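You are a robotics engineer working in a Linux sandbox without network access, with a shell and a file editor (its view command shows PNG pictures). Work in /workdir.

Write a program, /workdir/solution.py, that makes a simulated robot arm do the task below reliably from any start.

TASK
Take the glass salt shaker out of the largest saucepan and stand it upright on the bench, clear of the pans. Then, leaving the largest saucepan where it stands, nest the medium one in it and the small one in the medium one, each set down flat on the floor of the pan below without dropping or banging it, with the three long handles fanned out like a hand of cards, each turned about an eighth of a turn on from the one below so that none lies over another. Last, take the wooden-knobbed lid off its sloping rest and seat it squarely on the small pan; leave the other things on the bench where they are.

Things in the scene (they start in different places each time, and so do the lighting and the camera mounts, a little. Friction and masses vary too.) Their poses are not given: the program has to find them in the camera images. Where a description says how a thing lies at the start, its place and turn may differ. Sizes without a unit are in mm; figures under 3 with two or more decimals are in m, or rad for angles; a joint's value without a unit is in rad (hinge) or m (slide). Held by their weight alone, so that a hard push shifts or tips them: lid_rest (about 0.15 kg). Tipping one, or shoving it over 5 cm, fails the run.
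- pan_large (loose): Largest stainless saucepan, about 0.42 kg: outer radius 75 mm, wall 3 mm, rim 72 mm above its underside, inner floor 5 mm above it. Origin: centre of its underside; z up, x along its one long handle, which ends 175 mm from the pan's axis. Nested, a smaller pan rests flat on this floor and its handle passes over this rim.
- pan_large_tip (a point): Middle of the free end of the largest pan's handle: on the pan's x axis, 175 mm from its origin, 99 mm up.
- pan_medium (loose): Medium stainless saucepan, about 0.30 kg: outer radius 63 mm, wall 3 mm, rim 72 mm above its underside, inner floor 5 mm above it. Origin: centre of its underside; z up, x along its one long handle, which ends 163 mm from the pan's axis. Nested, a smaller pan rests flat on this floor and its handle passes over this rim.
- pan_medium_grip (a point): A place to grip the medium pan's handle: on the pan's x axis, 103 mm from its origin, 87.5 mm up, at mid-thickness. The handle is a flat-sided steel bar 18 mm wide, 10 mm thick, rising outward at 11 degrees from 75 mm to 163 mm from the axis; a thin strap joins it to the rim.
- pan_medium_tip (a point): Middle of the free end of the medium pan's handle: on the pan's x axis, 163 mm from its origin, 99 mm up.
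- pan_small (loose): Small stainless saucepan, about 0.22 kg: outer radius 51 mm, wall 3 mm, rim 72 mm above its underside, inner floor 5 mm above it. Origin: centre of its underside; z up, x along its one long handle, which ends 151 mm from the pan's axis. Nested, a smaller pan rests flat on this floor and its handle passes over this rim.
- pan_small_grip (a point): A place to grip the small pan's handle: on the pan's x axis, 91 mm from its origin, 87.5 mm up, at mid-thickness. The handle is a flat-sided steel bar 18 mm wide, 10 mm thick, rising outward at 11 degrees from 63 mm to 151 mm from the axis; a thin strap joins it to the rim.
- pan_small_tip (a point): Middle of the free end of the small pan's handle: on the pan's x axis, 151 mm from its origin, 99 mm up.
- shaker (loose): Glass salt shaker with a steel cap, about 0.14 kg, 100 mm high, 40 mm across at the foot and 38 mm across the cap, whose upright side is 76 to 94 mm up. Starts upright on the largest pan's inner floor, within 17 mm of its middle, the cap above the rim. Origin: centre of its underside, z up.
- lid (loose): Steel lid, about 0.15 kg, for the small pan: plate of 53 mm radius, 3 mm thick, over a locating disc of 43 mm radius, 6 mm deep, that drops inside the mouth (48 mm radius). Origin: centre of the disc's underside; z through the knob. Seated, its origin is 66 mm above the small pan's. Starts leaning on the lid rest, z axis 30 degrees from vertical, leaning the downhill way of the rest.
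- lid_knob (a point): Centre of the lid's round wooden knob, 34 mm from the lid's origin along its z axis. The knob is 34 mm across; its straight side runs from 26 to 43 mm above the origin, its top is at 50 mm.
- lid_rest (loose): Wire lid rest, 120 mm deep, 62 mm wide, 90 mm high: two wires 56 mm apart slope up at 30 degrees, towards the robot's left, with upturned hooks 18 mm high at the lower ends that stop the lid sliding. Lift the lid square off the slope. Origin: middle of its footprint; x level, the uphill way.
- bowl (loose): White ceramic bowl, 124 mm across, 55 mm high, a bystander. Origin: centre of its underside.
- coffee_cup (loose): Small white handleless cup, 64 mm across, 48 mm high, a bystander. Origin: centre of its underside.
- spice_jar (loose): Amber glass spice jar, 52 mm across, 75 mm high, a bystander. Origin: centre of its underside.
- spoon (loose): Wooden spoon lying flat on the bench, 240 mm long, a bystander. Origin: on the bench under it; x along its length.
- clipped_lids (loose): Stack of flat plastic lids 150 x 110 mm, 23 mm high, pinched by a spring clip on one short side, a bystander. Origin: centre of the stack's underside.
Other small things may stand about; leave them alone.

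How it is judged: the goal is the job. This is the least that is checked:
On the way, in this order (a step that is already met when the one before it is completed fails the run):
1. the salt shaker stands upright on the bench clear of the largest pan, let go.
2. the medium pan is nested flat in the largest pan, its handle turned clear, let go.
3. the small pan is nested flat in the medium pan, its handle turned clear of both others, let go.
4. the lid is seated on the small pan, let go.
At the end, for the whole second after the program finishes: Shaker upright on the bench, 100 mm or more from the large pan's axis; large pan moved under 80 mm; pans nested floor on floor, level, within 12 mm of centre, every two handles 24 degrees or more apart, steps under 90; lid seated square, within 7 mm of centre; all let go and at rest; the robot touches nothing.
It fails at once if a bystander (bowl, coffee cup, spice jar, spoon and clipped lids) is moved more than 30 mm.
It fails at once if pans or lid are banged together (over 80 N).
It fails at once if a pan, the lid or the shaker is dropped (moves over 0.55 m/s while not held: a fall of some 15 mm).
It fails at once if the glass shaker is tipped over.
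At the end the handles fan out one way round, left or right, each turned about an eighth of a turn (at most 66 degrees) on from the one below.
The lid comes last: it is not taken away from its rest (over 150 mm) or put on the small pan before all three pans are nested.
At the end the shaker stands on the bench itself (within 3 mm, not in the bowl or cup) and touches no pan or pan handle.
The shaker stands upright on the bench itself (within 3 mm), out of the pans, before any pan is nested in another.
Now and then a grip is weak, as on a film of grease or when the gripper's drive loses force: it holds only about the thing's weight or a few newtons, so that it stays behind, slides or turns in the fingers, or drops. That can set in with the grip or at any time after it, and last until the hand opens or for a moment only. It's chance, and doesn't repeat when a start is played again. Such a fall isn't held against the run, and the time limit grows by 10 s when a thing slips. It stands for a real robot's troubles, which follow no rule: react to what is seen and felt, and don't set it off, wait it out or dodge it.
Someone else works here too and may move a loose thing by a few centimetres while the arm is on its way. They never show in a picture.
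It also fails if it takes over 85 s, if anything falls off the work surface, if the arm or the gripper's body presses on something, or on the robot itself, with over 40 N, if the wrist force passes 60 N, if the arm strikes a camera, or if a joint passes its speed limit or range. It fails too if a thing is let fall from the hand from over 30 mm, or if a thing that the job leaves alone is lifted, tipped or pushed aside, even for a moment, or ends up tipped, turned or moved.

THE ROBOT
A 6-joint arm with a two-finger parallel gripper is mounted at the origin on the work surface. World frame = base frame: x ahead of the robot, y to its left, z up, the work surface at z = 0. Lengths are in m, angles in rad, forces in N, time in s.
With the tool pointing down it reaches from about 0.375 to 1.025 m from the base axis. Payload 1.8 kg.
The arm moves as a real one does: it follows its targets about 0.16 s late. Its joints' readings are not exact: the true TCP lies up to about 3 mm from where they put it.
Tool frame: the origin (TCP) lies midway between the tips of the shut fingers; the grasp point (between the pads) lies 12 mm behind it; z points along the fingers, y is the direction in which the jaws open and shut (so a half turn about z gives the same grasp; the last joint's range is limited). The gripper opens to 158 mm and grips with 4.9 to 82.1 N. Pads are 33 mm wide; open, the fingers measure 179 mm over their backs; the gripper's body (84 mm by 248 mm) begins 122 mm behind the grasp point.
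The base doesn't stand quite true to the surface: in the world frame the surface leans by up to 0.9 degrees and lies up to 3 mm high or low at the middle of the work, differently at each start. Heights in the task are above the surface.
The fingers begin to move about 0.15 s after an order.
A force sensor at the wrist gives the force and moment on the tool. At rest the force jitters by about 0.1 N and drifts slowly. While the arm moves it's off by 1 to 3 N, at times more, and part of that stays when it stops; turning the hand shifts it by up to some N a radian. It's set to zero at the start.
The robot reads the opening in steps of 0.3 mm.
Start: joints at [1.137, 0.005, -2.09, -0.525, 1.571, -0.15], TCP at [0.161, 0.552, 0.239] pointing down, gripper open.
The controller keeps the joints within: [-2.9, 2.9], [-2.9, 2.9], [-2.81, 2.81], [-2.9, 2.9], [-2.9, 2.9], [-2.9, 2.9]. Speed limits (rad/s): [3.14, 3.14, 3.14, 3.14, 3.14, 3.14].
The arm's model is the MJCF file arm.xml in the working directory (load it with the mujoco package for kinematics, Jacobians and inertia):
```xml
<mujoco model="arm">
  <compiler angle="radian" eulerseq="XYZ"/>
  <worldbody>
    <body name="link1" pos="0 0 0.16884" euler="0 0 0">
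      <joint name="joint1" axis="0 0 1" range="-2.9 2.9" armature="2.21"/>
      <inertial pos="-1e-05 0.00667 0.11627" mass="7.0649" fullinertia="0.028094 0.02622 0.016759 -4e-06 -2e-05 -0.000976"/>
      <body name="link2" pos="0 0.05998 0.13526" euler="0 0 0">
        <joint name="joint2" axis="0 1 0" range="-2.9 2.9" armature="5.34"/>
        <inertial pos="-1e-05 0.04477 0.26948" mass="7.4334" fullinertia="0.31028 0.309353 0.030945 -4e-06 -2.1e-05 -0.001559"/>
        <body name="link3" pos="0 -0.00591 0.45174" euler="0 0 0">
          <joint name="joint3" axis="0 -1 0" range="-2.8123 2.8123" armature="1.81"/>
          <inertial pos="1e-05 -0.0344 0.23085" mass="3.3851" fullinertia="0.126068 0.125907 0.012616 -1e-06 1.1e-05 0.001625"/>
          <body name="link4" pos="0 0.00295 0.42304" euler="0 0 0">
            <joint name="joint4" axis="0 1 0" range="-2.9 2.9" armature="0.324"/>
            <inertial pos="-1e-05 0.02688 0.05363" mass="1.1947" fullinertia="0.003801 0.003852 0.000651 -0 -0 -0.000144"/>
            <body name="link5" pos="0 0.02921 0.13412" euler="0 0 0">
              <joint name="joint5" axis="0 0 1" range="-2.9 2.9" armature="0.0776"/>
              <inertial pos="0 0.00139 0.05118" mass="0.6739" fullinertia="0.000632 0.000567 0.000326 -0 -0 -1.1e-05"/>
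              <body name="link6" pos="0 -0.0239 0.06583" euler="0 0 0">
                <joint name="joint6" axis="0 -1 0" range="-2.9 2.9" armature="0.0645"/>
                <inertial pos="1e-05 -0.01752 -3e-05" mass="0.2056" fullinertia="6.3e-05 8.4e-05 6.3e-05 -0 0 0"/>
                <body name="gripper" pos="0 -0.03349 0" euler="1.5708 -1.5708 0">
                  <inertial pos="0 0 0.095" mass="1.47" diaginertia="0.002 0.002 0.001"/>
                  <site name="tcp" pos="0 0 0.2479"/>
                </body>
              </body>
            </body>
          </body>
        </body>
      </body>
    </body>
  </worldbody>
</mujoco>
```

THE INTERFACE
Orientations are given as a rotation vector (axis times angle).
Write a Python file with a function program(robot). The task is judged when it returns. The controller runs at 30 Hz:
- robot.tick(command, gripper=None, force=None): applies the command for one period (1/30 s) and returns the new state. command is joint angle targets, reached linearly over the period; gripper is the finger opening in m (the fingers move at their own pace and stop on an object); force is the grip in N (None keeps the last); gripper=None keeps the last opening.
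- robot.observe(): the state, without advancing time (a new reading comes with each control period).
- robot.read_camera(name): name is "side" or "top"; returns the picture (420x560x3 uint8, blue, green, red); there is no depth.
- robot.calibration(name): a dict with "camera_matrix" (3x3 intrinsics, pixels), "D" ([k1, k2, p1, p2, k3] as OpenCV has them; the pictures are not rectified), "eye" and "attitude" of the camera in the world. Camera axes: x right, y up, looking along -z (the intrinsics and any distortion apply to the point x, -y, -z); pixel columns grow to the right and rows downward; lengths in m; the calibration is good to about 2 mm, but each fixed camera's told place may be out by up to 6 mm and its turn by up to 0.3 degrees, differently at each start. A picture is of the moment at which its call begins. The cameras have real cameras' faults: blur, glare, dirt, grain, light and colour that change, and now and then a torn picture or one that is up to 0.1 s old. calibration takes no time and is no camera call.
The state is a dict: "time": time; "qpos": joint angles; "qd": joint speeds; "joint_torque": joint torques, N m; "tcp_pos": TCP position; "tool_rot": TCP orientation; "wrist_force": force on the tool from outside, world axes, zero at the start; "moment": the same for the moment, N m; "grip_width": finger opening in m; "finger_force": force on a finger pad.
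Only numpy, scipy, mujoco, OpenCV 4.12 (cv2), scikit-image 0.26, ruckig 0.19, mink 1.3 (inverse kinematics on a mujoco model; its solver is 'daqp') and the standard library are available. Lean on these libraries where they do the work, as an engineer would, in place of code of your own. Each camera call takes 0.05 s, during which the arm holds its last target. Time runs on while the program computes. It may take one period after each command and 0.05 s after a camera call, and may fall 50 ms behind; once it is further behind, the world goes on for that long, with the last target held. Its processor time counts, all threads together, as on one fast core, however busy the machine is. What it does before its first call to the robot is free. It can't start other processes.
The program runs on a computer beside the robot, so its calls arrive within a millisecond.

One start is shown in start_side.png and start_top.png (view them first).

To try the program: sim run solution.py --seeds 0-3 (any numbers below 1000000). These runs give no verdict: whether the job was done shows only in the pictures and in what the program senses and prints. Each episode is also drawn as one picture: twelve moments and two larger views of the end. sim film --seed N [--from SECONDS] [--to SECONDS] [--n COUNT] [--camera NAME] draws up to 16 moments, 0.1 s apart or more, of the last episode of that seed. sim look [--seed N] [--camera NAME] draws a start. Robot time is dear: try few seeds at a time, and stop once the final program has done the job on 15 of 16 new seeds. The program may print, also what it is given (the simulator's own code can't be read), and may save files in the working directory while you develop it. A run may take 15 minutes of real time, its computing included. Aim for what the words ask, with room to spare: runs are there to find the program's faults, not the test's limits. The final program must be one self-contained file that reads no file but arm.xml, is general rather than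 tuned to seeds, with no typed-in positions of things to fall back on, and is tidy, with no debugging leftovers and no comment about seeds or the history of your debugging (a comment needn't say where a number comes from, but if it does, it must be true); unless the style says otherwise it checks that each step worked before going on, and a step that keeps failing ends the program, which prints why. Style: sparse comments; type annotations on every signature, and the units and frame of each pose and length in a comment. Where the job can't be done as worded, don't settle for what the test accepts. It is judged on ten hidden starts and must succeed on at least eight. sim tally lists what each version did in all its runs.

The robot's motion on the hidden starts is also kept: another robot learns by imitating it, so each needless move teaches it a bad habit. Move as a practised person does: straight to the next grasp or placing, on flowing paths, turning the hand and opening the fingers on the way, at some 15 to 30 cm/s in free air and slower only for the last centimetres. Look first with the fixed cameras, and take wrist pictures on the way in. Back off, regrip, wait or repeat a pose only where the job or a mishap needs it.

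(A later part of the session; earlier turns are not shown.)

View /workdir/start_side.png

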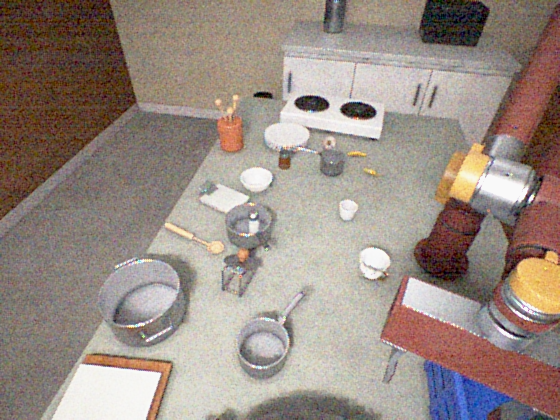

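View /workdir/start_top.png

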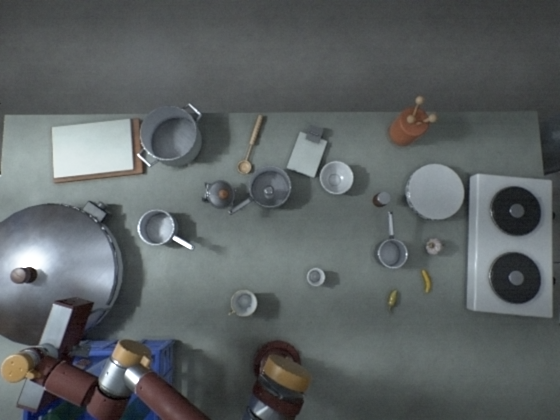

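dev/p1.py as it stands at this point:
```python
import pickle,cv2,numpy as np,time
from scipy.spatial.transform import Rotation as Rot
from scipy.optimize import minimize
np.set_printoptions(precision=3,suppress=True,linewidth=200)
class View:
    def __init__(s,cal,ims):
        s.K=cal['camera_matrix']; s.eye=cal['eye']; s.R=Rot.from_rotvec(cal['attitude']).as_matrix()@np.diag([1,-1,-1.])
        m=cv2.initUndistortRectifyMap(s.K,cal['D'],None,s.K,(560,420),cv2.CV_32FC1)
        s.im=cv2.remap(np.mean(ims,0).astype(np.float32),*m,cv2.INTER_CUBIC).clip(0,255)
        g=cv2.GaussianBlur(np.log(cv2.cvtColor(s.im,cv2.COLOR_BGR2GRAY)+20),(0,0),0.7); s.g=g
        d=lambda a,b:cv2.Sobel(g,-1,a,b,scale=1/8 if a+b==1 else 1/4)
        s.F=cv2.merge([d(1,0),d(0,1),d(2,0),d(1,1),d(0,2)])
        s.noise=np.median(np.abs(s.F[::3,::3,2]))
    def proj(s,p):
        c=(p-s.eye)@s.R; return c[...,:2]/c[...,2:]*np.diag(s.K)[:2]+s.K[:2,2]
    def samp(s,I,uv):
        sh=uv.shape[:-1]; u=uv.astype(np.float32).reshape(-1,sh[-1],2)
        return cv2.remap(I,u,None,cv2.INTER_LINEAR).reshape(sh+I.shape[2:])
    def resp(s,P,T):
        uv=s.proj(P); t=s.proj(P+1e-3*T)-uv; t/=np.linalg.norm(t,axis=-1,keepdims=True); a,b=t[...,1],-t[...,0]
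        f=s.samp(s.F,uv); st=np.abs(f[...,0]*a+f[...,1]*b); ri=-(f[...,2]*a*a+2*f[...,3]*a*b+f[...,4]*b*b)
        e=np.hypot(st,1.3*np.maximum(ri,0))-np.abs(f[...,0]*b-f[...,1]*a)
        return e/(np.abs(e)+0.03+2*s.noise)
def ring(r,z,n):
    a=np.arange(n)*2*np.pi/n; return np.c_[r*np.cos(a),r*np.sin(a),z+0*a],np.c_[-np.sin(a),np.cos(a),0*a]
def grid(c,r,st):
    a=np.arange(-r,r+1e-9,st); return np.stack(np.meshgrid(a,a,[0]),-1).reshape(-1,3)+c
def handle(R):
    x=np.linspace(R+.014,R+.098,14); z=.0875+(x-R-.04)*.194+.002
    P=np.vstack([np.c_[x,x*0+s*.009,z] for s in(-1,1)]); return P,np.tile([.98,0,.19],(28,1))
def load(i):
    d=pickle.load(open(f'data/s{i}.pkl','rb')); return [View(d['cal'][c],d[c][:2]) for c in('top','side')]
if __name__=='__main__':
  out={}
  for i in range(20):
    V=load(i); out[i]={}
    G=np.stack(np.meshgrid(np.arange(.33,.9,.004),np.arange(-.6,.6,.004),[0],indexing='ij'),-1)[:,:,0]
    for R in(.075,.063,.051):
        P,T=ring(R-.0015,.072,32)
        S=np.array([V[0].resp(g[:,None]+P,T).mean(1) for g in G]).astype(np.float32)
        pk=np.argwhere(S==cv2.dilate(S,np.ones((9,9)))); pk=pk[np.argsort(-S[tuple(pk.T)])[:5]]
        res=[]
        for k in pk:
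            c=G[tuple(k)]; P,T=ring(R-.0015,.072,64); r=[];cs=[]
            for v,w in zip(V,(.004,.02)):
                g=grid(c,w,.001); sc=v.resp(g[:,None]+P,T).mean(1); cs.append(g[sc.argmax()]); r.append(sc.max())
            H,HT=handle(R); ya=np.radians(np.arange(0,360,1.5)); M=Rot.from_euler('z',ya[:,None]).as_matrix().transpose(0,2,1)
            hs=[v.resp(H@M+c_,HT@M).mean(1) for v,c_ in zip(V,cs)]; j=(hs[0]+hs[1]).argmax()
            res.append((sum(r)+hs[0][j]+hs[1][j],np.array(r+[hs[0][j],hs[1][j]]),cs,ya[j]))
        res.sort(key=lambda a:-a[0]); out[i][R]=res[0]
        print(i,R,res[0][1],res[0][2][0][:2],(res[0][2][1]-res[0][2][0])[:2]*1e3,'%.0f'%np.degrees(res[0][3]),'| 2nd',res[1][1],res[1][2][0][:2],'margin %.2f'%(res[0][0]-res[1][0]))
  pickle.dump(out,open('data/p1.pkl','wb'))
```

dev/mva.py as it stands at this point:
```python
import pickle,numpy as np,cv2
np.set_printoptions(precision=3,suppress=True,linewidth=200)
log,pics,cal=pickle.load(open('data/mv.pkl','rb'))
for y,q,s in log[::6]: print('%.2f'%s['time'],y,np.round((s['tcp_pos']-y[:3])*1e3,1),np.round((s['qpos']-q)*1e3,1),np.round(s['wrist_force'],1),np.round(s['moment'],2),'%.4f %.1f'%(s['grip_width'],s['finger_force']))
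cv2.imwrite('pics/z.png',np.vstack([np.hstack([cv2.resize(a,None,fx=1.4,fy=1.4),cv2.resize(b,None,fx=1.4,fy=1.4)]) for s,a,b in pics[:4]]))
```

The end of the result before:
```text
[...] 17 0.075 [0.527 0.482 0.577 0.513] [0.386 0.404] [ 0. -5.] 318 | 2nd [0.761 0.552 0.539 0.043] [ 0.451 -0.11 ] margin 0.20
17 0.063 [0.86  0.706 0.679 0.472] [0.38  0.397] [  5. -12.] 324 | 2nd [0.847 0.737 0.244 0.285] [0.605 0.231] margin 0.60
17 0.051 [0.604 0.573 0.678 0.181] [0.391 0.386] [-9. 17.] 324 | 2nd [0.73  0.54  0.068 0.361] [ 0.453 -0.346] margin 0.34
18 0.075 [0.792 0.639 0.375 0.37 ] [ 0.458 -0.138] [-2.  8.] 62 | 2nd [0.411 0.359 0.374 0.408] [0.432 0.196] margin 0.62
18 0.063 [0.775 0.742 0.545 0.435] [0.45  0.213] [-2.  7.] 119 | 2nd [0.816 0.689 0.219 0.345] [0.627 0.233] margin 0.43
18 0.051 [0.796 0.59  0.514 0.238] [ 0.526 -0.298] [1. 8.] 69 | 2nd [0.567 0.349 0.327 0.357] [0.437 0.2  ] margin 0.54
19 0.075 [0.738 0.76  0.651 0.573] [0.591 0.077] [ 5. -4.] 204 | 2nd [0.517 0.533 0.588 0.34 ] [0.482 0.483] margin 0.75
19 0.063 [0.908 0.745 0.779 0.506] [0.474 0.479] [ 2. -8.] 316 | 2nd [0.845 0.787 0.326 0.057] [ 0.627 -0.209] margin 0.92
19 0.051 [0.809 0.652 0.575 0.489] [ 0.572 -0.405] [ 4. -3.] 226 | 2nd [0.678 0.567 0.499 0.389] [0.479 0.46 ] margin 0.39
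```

```bash
cd /workdir; python - <<'E'
s=open('dev/p1.py').read()
s=s.replace("res.append((sum(r)+hs[0][j]+hs[1][j],","Pi,_=ring(R*.8,.072,32); Po,_=ring(R*1.35,.072,32); wh=np.median(V[0].samp(V[0].g,V[0].proj(Pi+c)))-np.median(V[0].samp(V[0].g,V[0].proj(Po+c)));wh2=np.median(V[1].samp(V[1].g,V[1].proj(Pi+c)))-np.median(V[1].samp(V[1].g,V[1].proj(Po+c)))\n            res.append((4*r[0]+r[1]+hs[0][j]+hs[1][j]-3*max(wh2-.1,0),").replace("hs[1][j]]),cs","hs[1][j],wh,wh2]),cs")
open('dev/p1.py','w').write(s)
E
python dev/p1.py | awk '$NF<0.7'; cat > dev/p2.py <<'E'
from p1 import *
out=pickle.load(open('data/p1.pkl','rb'))
prof={};H={}
rows=[]
for i in range(20):
    V=load(i); row=[]
    for R,(sc,_,cs,ya) in out[i].items():
        M=Rot.from_euler('z',ya).as_matrix()
        for k,v in enumerate(V):
            a=np.arange(72)*np.pi/36; r=R+np.arange(-12,12.1,1)*1e-3
            P=np.stack([r[None]*np.cos(a)[:,None],r[None]*np.sin(a)[:,None],np.full((72,25),.072)],-1)+cs[k]
            g=v.samp(v.g,v.proj(P)); g=g-g.mean()
            prof.setdefault(k,[]).append(g)
            x,y=np.meshgrid(np.arange(R-.01,R+.12,.001),np.arange(-.025,.025,.001)); P=np.stack([x,y,np.maximum(.0875+(x-R-.04)*.194+.003,.072)],-1)@M.T+cs[k]
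            if k==0: row.append(v.samp(v.im,v.proj(P)))
    rows.append(np.hstack([r[:50,:130] for r in row]))
for k in prof:
    p=np.mean(prof[k],0)
    for j in range(0,72,9): print(k,j*5,np.round(100*(p[j]-p[j].mean())).astype(int))
cv2.imwrite('pics/z.png',cv2.resize(np.hstack([np.vstack(rows[:10]),np.vstack(rows[10:])]),None,fx=2,fy=2))
E
PYTHONPATH=dev python dev/p2.py
```

View /workdir/pics/z.png

```text
0 0.051 [ 0.5    0.576  0.713 -0.21   0.133  0.114] [ 0.649 -0.19 ] [-16.   1.] 62 | 2nd [ 0.455  0.21   0.288  0.597 -0.009  0.163] [ 0.875 -0.513] margin 0.31
1 0.063 [ 0.779  0.533  0.341  0.147 -0.22  -0.22 ] [ 0.524 -0.289] [-6.  8.] 106 | 2nd [0.798 0.811 0.006 0.327 0.175 0.223] [0.673 0.203] margin 0.17
2 0.063 [0.842 0.856 0.383 0.267 0.377 0.208] [0.672 0.247] [-3. 19.] 74 | 2nd [ 0.709  0.484  0.336  0.43  -0.065 -0.198] [ 0.438 -0.264] margin 0.46
5 0.063 [ 0.781  0.547  0.463  0.532 -0.248 -0.195] [ 0.39  -0.309] [2. 7.] 346 | 2nd [0.849 0.692 0.133 0.434 0.496 0.16 ] [0.644 0.242] margin 0.19
6 0.063 [ 0.73   0.511  0.438  0.415 -0.078 -0.034] [ 0.351 -0.285] [-3. -1.] 24 | 2nd [0.811 0.84  0.297 0.349 0.401 0.272] [0.619 0.228] margin 0.07
7 0.063 [ 0.831  0.741  0.412  0.337 -0.491 -0.244] [0.411 0.235] [4. 2.] 144 | 2nd [0.833 0.708 0.005 0.428 0.216 0.13 ] [0.663 0.253] margin 0.43
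9 0.063 [ 0.778  0.526  0.515  0.438 -0.167 -0.059] [ 0.358 -0.312] [-1. 14.] 320 | 2nd [0.783 0.408 0.078 0.323 0.206 0.064] [ 0.633 -0.216] margin 0.65
10 0.051 [ 0.746  0.5    0.355  0.281 -0.175 -0.253] [ 0.424 -0.461] [-2. 13.] 87 | 2nd [ 0.549  0.52   0.616  0.439  0.02  -0.051] [0.474 0.279] margin 0.35
11 0.063 [0.739 0.776 0.779 0.528 0.275 0.249] [ 0.595 -0.198] [11. 16.] 105 | 2nd [ 0.719  0.775  0.446  0.418 -0.087 -0.017] [0.335 0.262] margin 0.08
12 0.063 [ 0.721  0.764  0.571  0.575 -0.214  0.054] [0.441 0.431] [-3.  2.] 276 | 2nd [ 0.798  0.791 -0.178  0.614  0.078  0.155] [ 0.588 -0.204] margin 0.54
13 0.051 [ 0.753  0.429  0.216  0.483 -0.016  0.006] [ 0.396 -0.413] [-7.  0.] 29 | 2nd [ 0.511  0.662  0.583  0.359 -0.184 -0.061] [0.414 0.332] margin 0.49
14 0.063 [ 0.757  0.612  0.561  0.372 -0.214 -0.179] [ 0.567 -0.384] [ 7. -7.] 207 | 2nd [0.808 0.778 0.535 0.238 0.232 0.289] [ 0.636 -0.247] margin 0.36
16 0.063 [ 0.722  0.704  0.753  0.519 -0.202 -0.189] [0.522 0.481] [5. 2.] 225 | 2nd [0.778 0.763 0.773 0.004 0.134 0.114] [ 0.641 -0.259] margin 0.25
16 0.051 [ 0.781  0.426  0.403  0.518 -0.212 -0.007] [ 0.48  -0.401] [ 9. -8.] 246 | 2nd [ 0.584  0.5    0.717  0.292 -0.258  0.021] [0.519 0.468] margin 0.63
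17 0.075 [ 0.761  0.552  0.539  0.043 -0.358 -0.27 ] [ 0.451 -0.11 ] [  7. -10.] 82 | 2nd [ 0.527  0.482  0.577  0.513  0.15  -0.277] [0.386 0.404] margin 0.50
17 0.051 [ 0.73   0.54   0.068  0.361 -0.24  -0.316] [ 0.453 -0.346] [ 7. -8.] 346 | 2nd [0.604 0.573 0.678 0.181 0.083 0.042] [0.391 0.386] margin 0.04
18 0.063 [ 0.775  0.742  0.545  0.435 -0.452  0.132] [0.45  0.213] [-2.  7.] 119 | 2nd [0.816 0.689 0.219 0.345 0.384 0.072] [0.627 0.233] margin 0.21
Traceback (most recent call last):
  File "/workdir/dev/p2.py", line 1, in <module>
    from p1 import *
  File "/workdir/dev/p1.py", line 1, in <module>
    import pickle,cv2,numpy as np,time
ModuleNotFoundError: No module named 'cv2'
```

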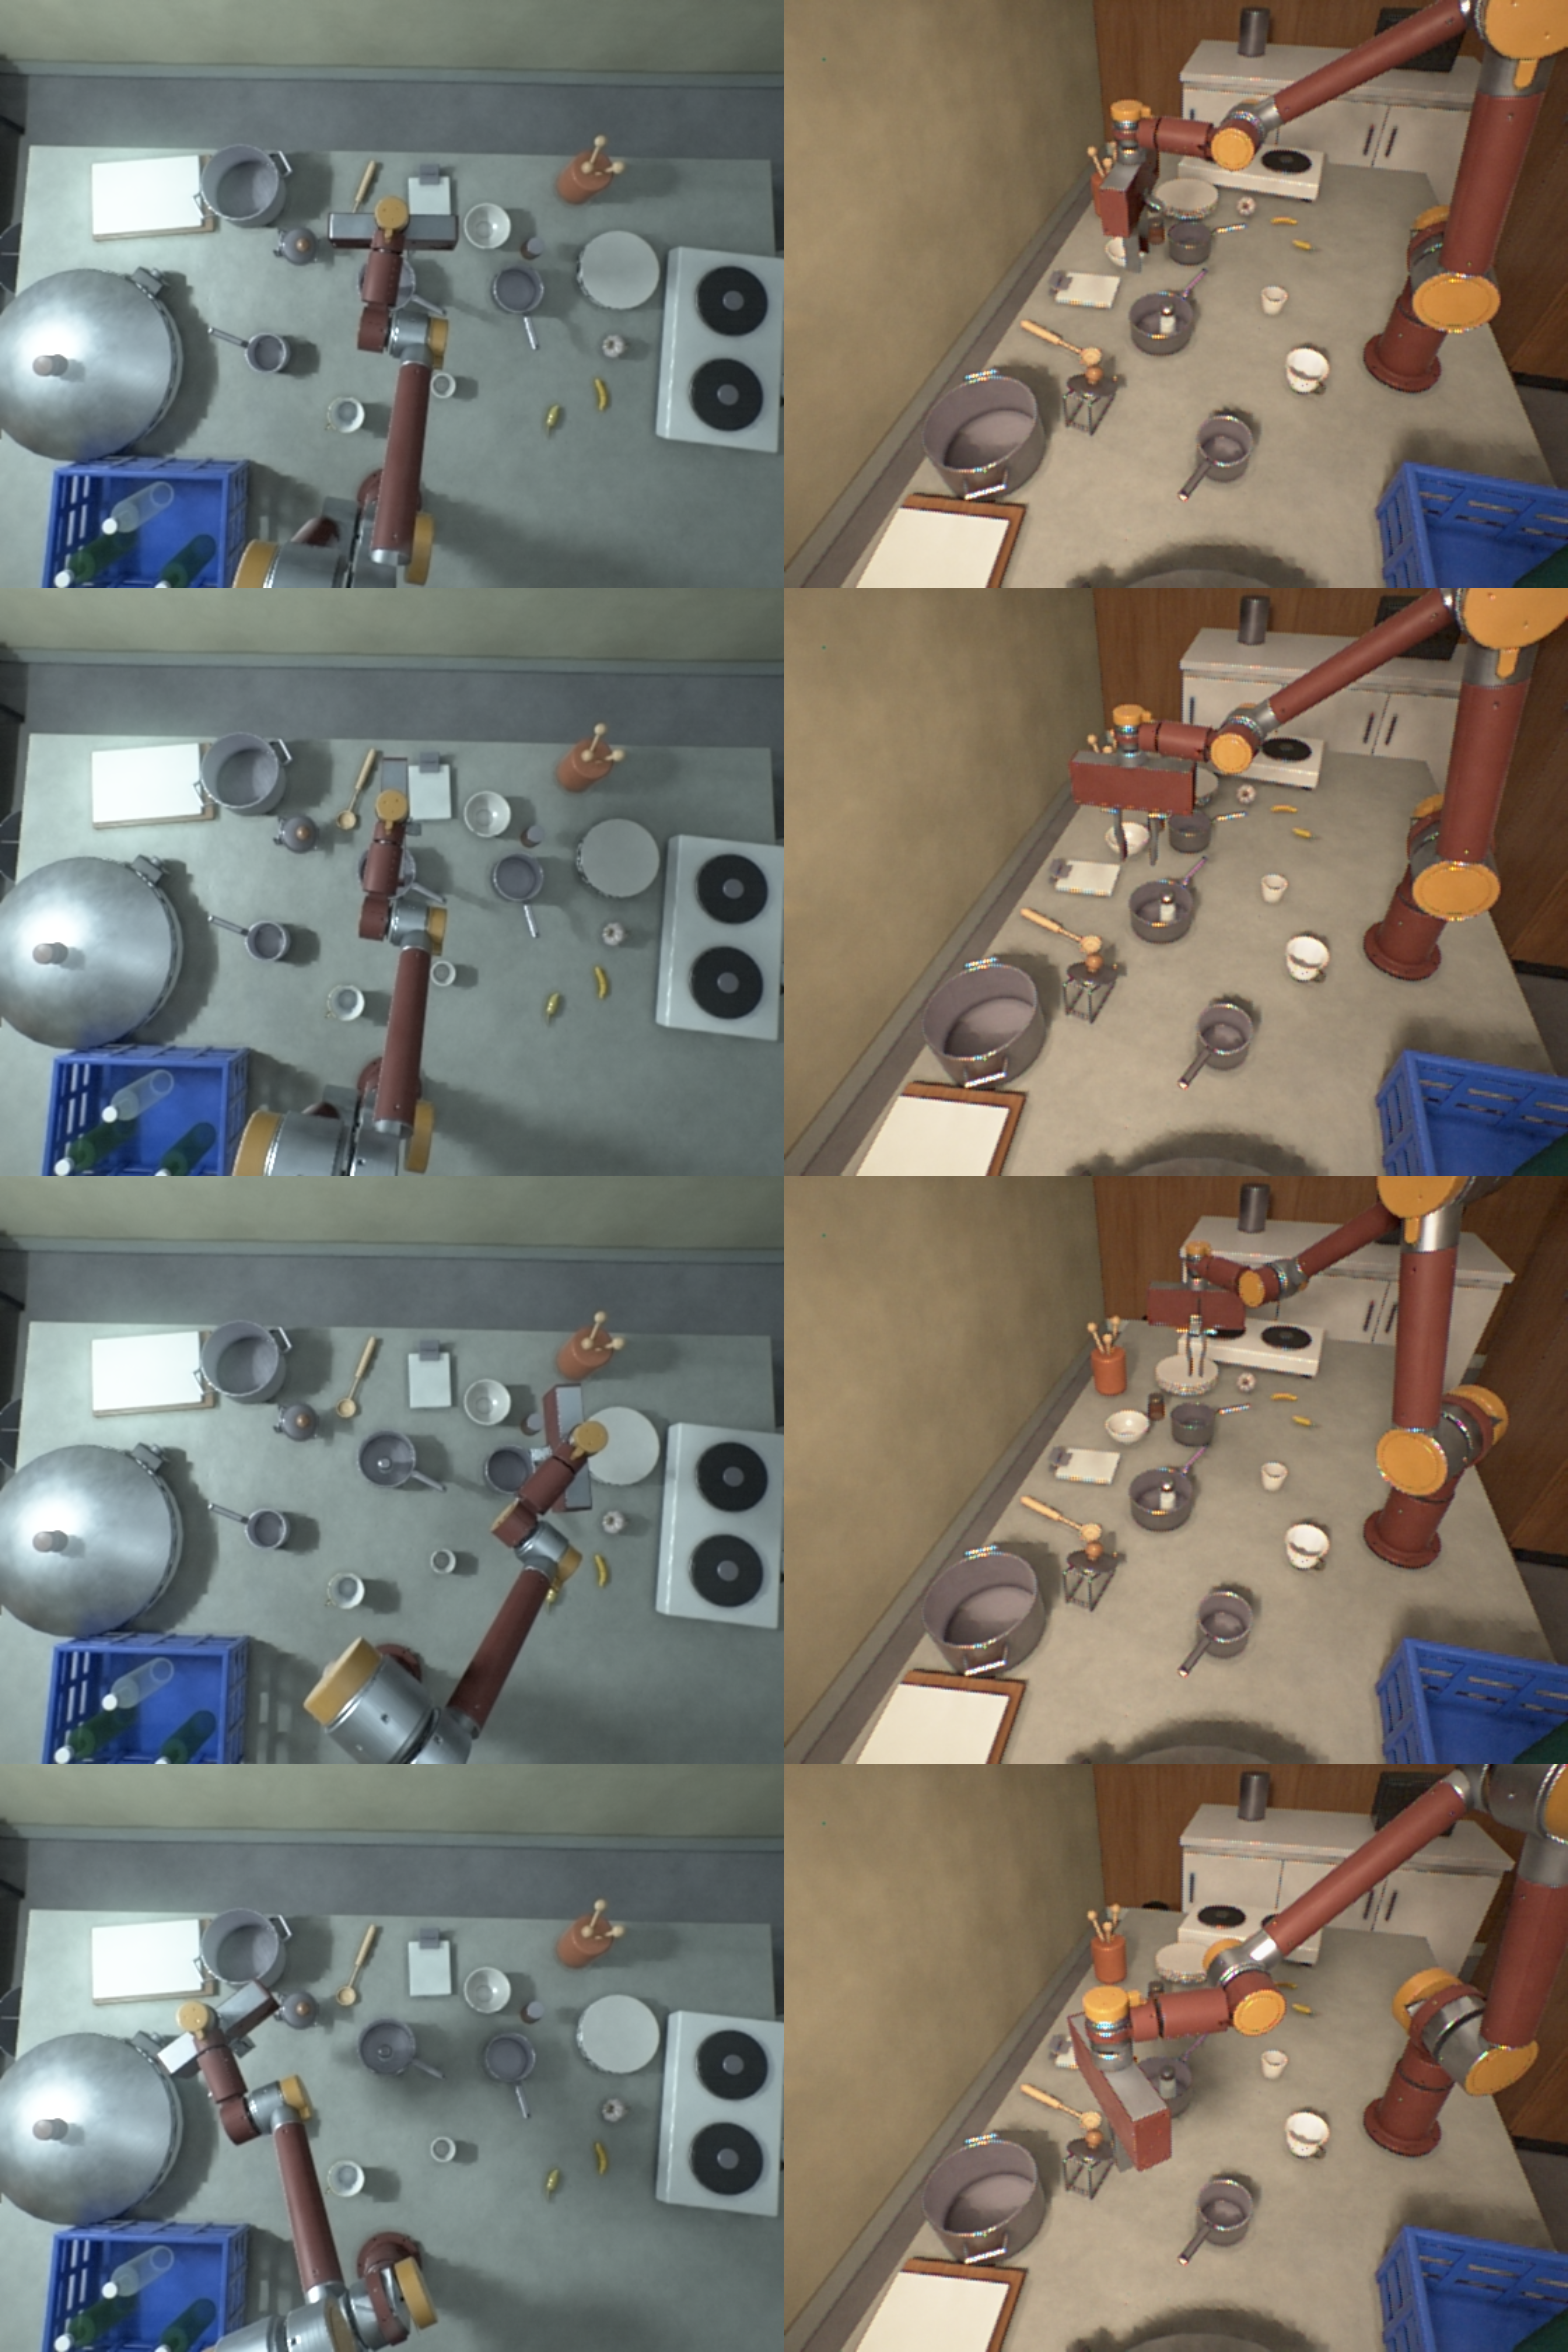

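```bash
cd /workdir; sed -i 's/np.arange(.33,.9,.004)/np.arange(.2,.8,.004)/; s/-3\*max(wh2-.1,0)/-5*max(min(wh,wh2),0)/' dev/p1.py; python dev/p1.py | awk '$NF<0.5'; python dev/p2.py
```

View /workdir/pics/z.png

```text
2 0.063 [ 0.709  0.484  0.336  0.43  -0.088 -0.215] [ 0.438 -0.264] [ 7. 14.] 213 | 2nd [0.842 0.856 0.383 0.267 0.345 0.229] [0.672 0.247] margin 0.36
10 0.051 [ 0.746  0.5    0.355  0.281 -0.175 -0.251] [ 0.424 -0.461] [-2. 13.] 87 | 2nd [ 0.665  0.396  0.099  0.552 -0.38  -0.011] [ 0.552 -0.342] margin 0.42
13 0.051 [ 0.753  0.429  0.216  0.483 -0.013  0.   ] [ 0.396 -0.413] [-7.  0.] 29 | 2nd [ 0.511  0.647  0.583  0.399 -0.15  -0.071] [0.414 0.332] margin 0.47
17 0.051 [ 0.73   0.54   0.068  0.361 -0.243 -0.295] [ 0.453 -0.346] [ 7. -8.] 346 | 2nd [ 0.604  0.573  0.678  0.181  0.186 -0.018] [0.391 0.386] margin 0.04
0 0 [-27 -25 -22 -19 -16 -11  -7  -3   1   5   8  10  11  11  10  10   9   8   7   6   6   6   7   7   8]
0 45 [-22 -21 -19 -17 -15 -12  -8  -4   0   4   7   9  10  11  10  10   9   7   6   6   5   5   6   6   6]
0 90 [-18 -17 -16 -14 -11  -8  -5  -1   3   7   9  11  12  12  11   9   7   5   3   1   0   0   0   0   1]
0 135 [-19 -18 -17 -15 -12  -9  -5  -1   2   6   9  10  11  10   9   7   6   4   3   3   2   2   3   4   4]
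0 180 [-13 -13 -12 -10  -7  -4  -1   3   6   9  10  11  10   8   6   4   2   0  -1  -2  -2  -2  -2  -1   0]
0 225 [  5   6   7   8  10  12  14  15  16  16  15  13  10   6   1  -4  -8 -12 -16 -18 -19 -20 -20 -19 -19]
0 270 [  4   5   6   7   9  11  14  16  17  17  16  14  11   7   2  -3  -8 -12 -15 -18 -19 -20 -20 -21 -20]
0 315 [-9 -8 -7 -5 -3  0  2  5  7  9 10 10  9  7  4  2  0 -3 -4 -5 -5 -5 -4 -3 -2]
1 0 [-11 -11 -10 -10  -9  -8  -7  -5  -4  -2   0   1   2   3   4   4   5   5   6   6   7   7   8   8   8]
1 45 [-15 -16 -15 -14 -13 -10  -7  -3   1   5   7   9   9   9   8   6   5   3   3   3   3   4   5   6   8]
1 90 [ -3  -3  -3  -3  -2   0   2   5   8  10  12  13  12  10   7   4   0  -3  -6  -8 -10 -11 -11 -12 -12]
1 135 [  4   4   4   4   4   5   6   7   8   9   9   8   6   4   0  -3  -5  -8  -9 -10 -10 -10 -10 -10 -10]
1 180 [-2 -1  0  1  2  4  5  6  7  8  7  6  4  2 -1 -3 -5 -6 -6 -6 -6 -5 -5 -4 -3]
1 225 [-3 -3 -2 -2 -1  0  2  3  4  5  6  5  4  3  1  0 -1 -3 -3 -3 -3 -3 -3 -2 -1]
1 270 [-9 -8 -7 -5 -3 -1  1  3  5  6  7  7  6  5  4  2  0 -1 -2 -2 -2 -2 -2 -1 -1]
1 315 [-8 -8 -7 -7 -6 -5 -4 -3 -2 -1  0  1  1  2  2  2  3  3  3  4  5  5  6  6  7]
[ WARN:0@1.413] global loadsave.cpp:1063 imwrite_ Unsupported depth image for selected encoder is fallbacked to CV_8U.
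```

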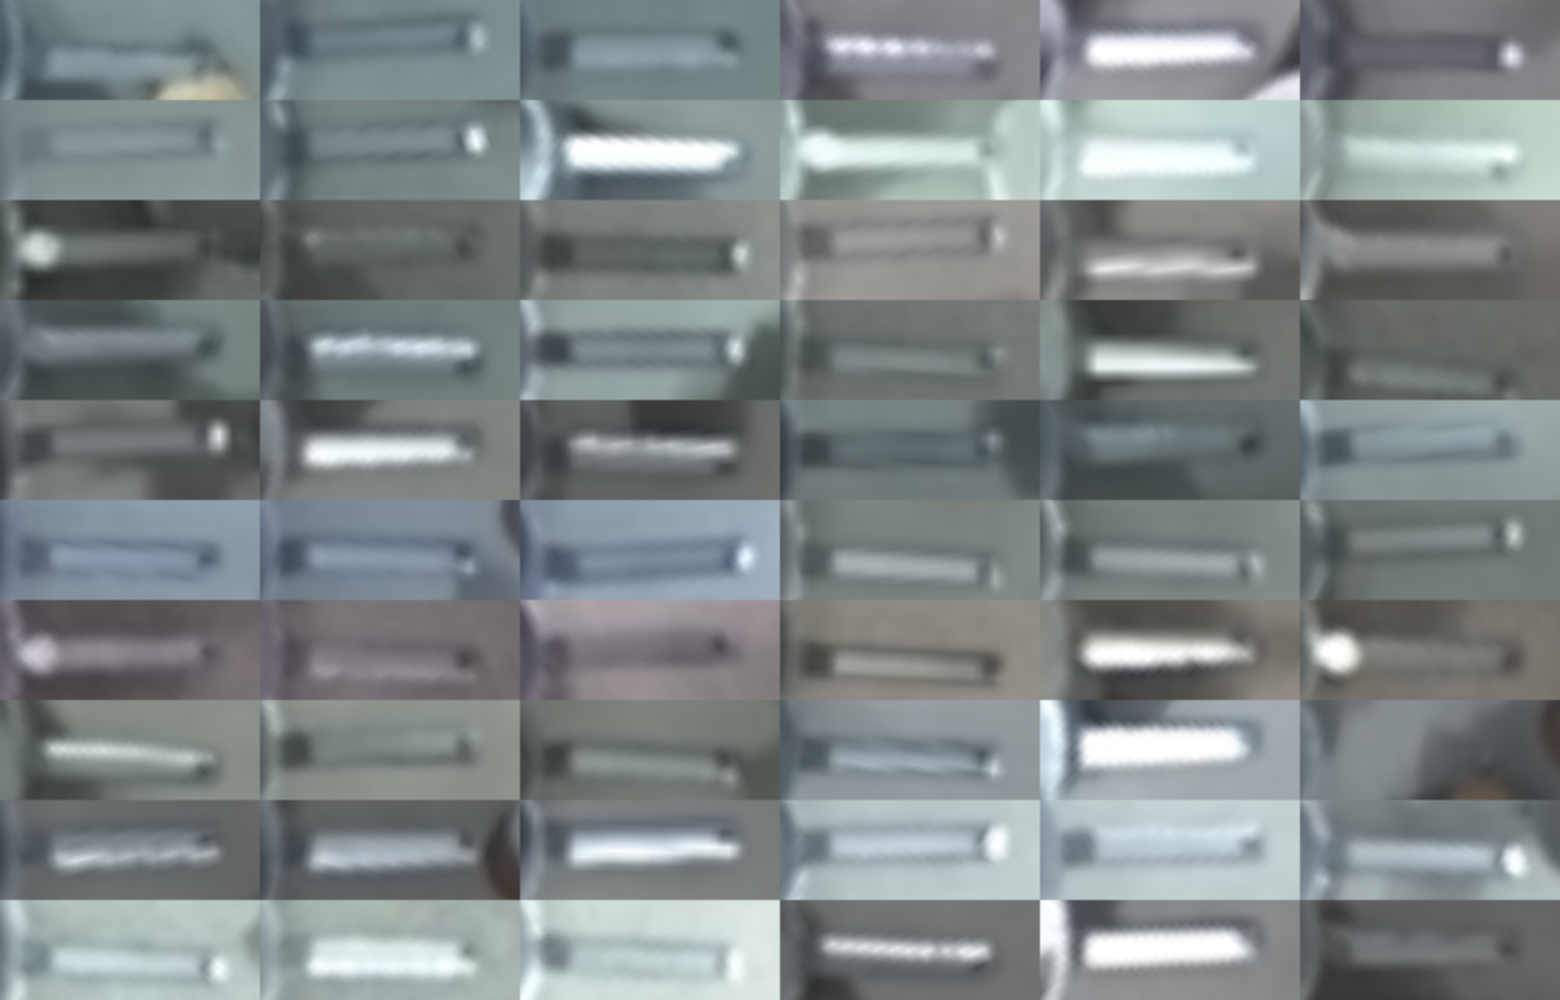

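```bash
cd /workdir; cat > dev/p3.py <<'E'
from p1 import *
out=pickle.load(open('data/p1.pkl','rb'))
rows=[]
for i in range(20):
    V=load(i); v=V[0]
    def wood(v):
        b=np.log(cv2.GaussianBlur(v.im,(0,0),1.2)+20); c=b[...,2]-b[...,0]*.5-b[...,1]*.5
        return cv2.GaussianBlur(c,(0,0),2)-cv2.GaussianBlur(c,(0,0),6)
    W=[wood(v) for v in V]
    G=np.stack(np.meshgrid(np.arange(.4,.8,.002),np.arange(-.45,.45,.002),[.11],indexing='ij'),-1)[:,:,0]
    S=np.minimum(V[0].samp(W[0],V[0].proj(G)),V[1].samp(cv2.dilate(W[1],np.ones((7,7))),V[1].proj(G)))+.2*V[0].samp(W[0],V[0].proj(G))
    c=G[np.unravel_index(S.argmax(),S.shape)]
    cs=[]
    for v,w in zip(V,W):
        g=grid(c,.02,.001); cs.append(g[v.samp(w,v.proj(g)[None])[0].argmax()])
    off=out[i][.075][2][1]-out[i][.075][2][0]
    a,b=cs[0]-V[0].eye,cs[1]-off-V[1].eye; t=np.linalg.lstsq(np.c_[a,-b],V[1].eye-V[0].eye,rcond=None)[0]; k=V[0].eye+a*t[0]
    print(i,k,S.max())
    row=[]
    for v,cc in zip(V,cs):
        u=v.proj(cc); row.append(cv2.resize(cv2.getRectSubPix(v.im,(60,60),(u[0]-(8 if v is V[0] else 0),u[1]+(16 if v is V[1] else 0))),(240,240),interpolation=cv2.INTER_CUBIC))
    rows.append(np.hstack(row))
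cv2.imwrite('pics/z.png',np.vstack([np.hstack(rows[j:j+4]) for j in range(0,20,4)]).clip(0,255).astype(np.uint8))
rows=[]
for i in range(20):
    V=load(i); row=[]
    for v,cc in zip(V,out[i][.075][2]):
        u=v.proj(cc+[0,0,.072]); row.append(cv2.resize(cv2.getRectSubPix(v.im,(48,48),tuple(u)),(240,240),interpolation=cv2.INTER_CUBIC))
    rows.append(np.hstack(row))
cv2.imwrite('pics/z2.png',np.vstack([np.hstack(rows[j:j+4]) for j in range(0,20,4)]).clip(0,255).astype(np.uint8))
E
python dev/p3.py
```

View /workdir/pics/z.png

View /workdir/pics/z2.png

```text
0 [0.681 0.133 0.081] 0.18094207
1 [ 0.698 -0.167  0.092] 0.18710753
2 [ 0.645 -0.294  0.099] 0.17589185
3 [0.66 0.23 0.09] 0.1392776
4 [0.616 0.254 0.091] 0.15845227
5 [ 0.798 -0.431  0.127] 0.13495289
6 [ 0.525 -0.375  0.097] 0.16801736
7 [ 0.654 -0.247  0.094] 0.16605417
8 [ 0.635 -0.275  0.09 ] 0.1686042
9 [0.658 0.21  0.141] 0.16277996
10 [ 0.552 -0.358  0.102] 0.19485034
11 [0.563 0.249 0.1  ] 0.107862025
12 [0.598 0.299 0.087] 0.19943313
13 [0.683 0.164 0.084] 0.16165023
14 [0.696 0.138 0.084] 0.16111124
15 [0.652 0.268 0.094] 0.17356819
16 [0.635 0.222 0.084] 0.12939814
17 [ 0.592 -0.347  0.085] 0.16305952
18 [ 0.636 -0.139  0.089] 0.14963481
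19 [0.524 0.241 0.082] 0.18409222
```

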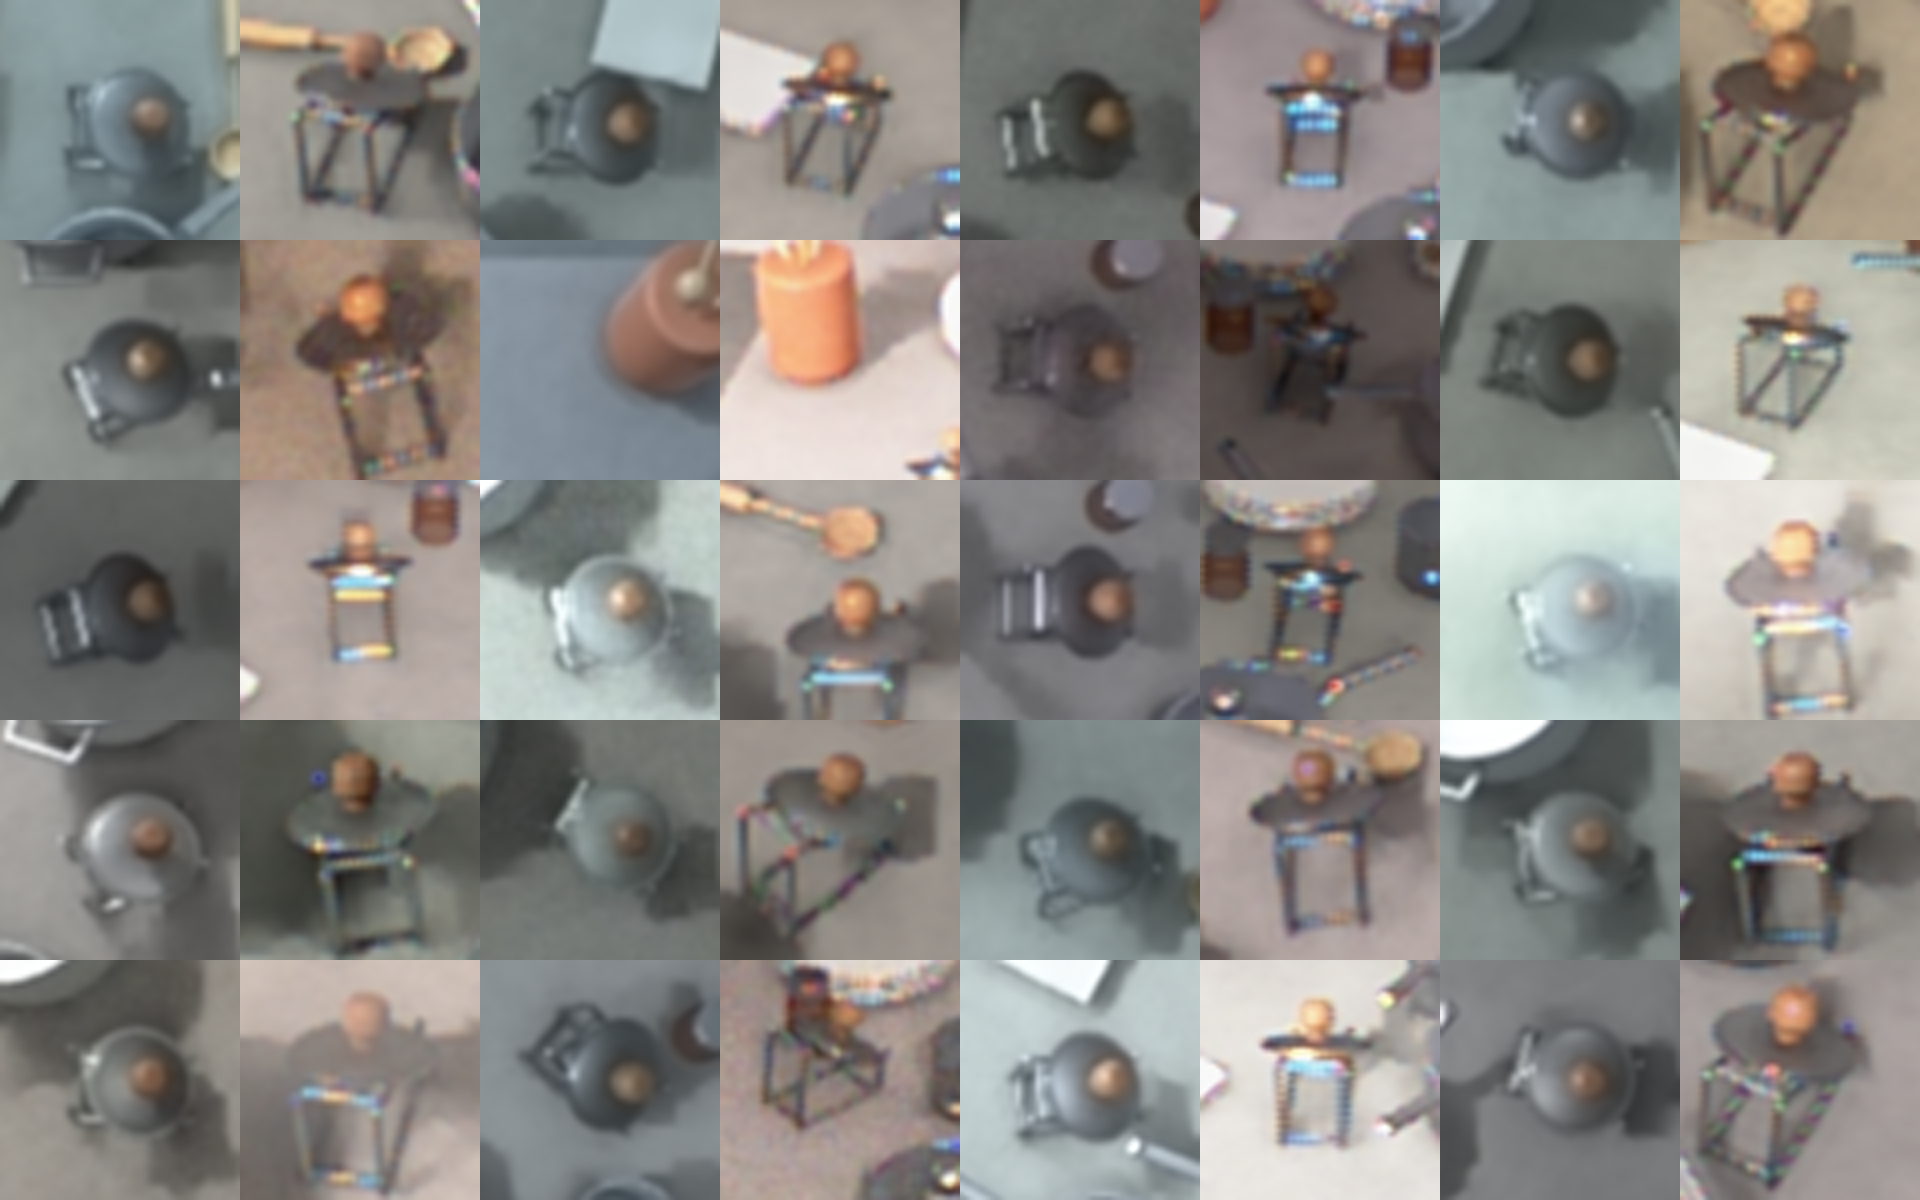

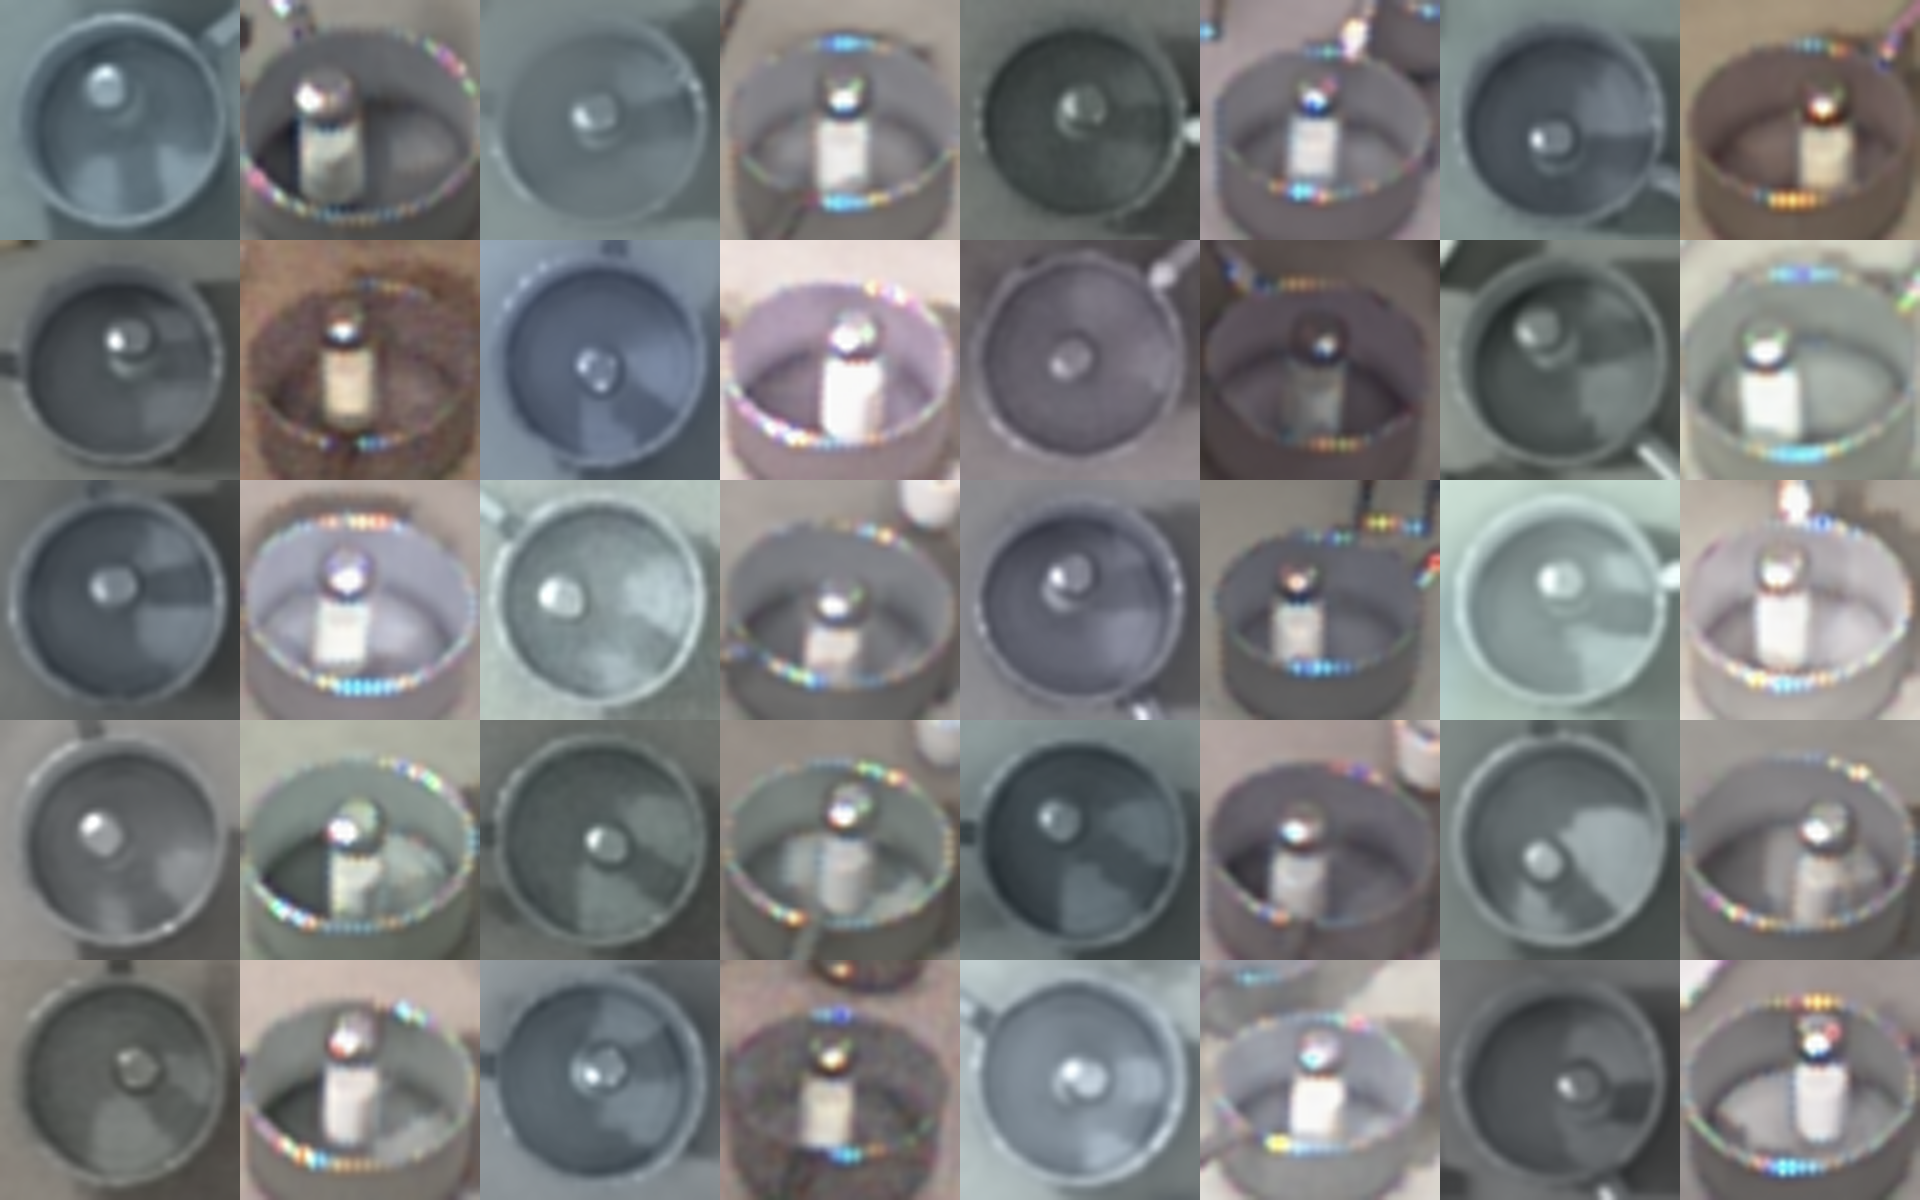

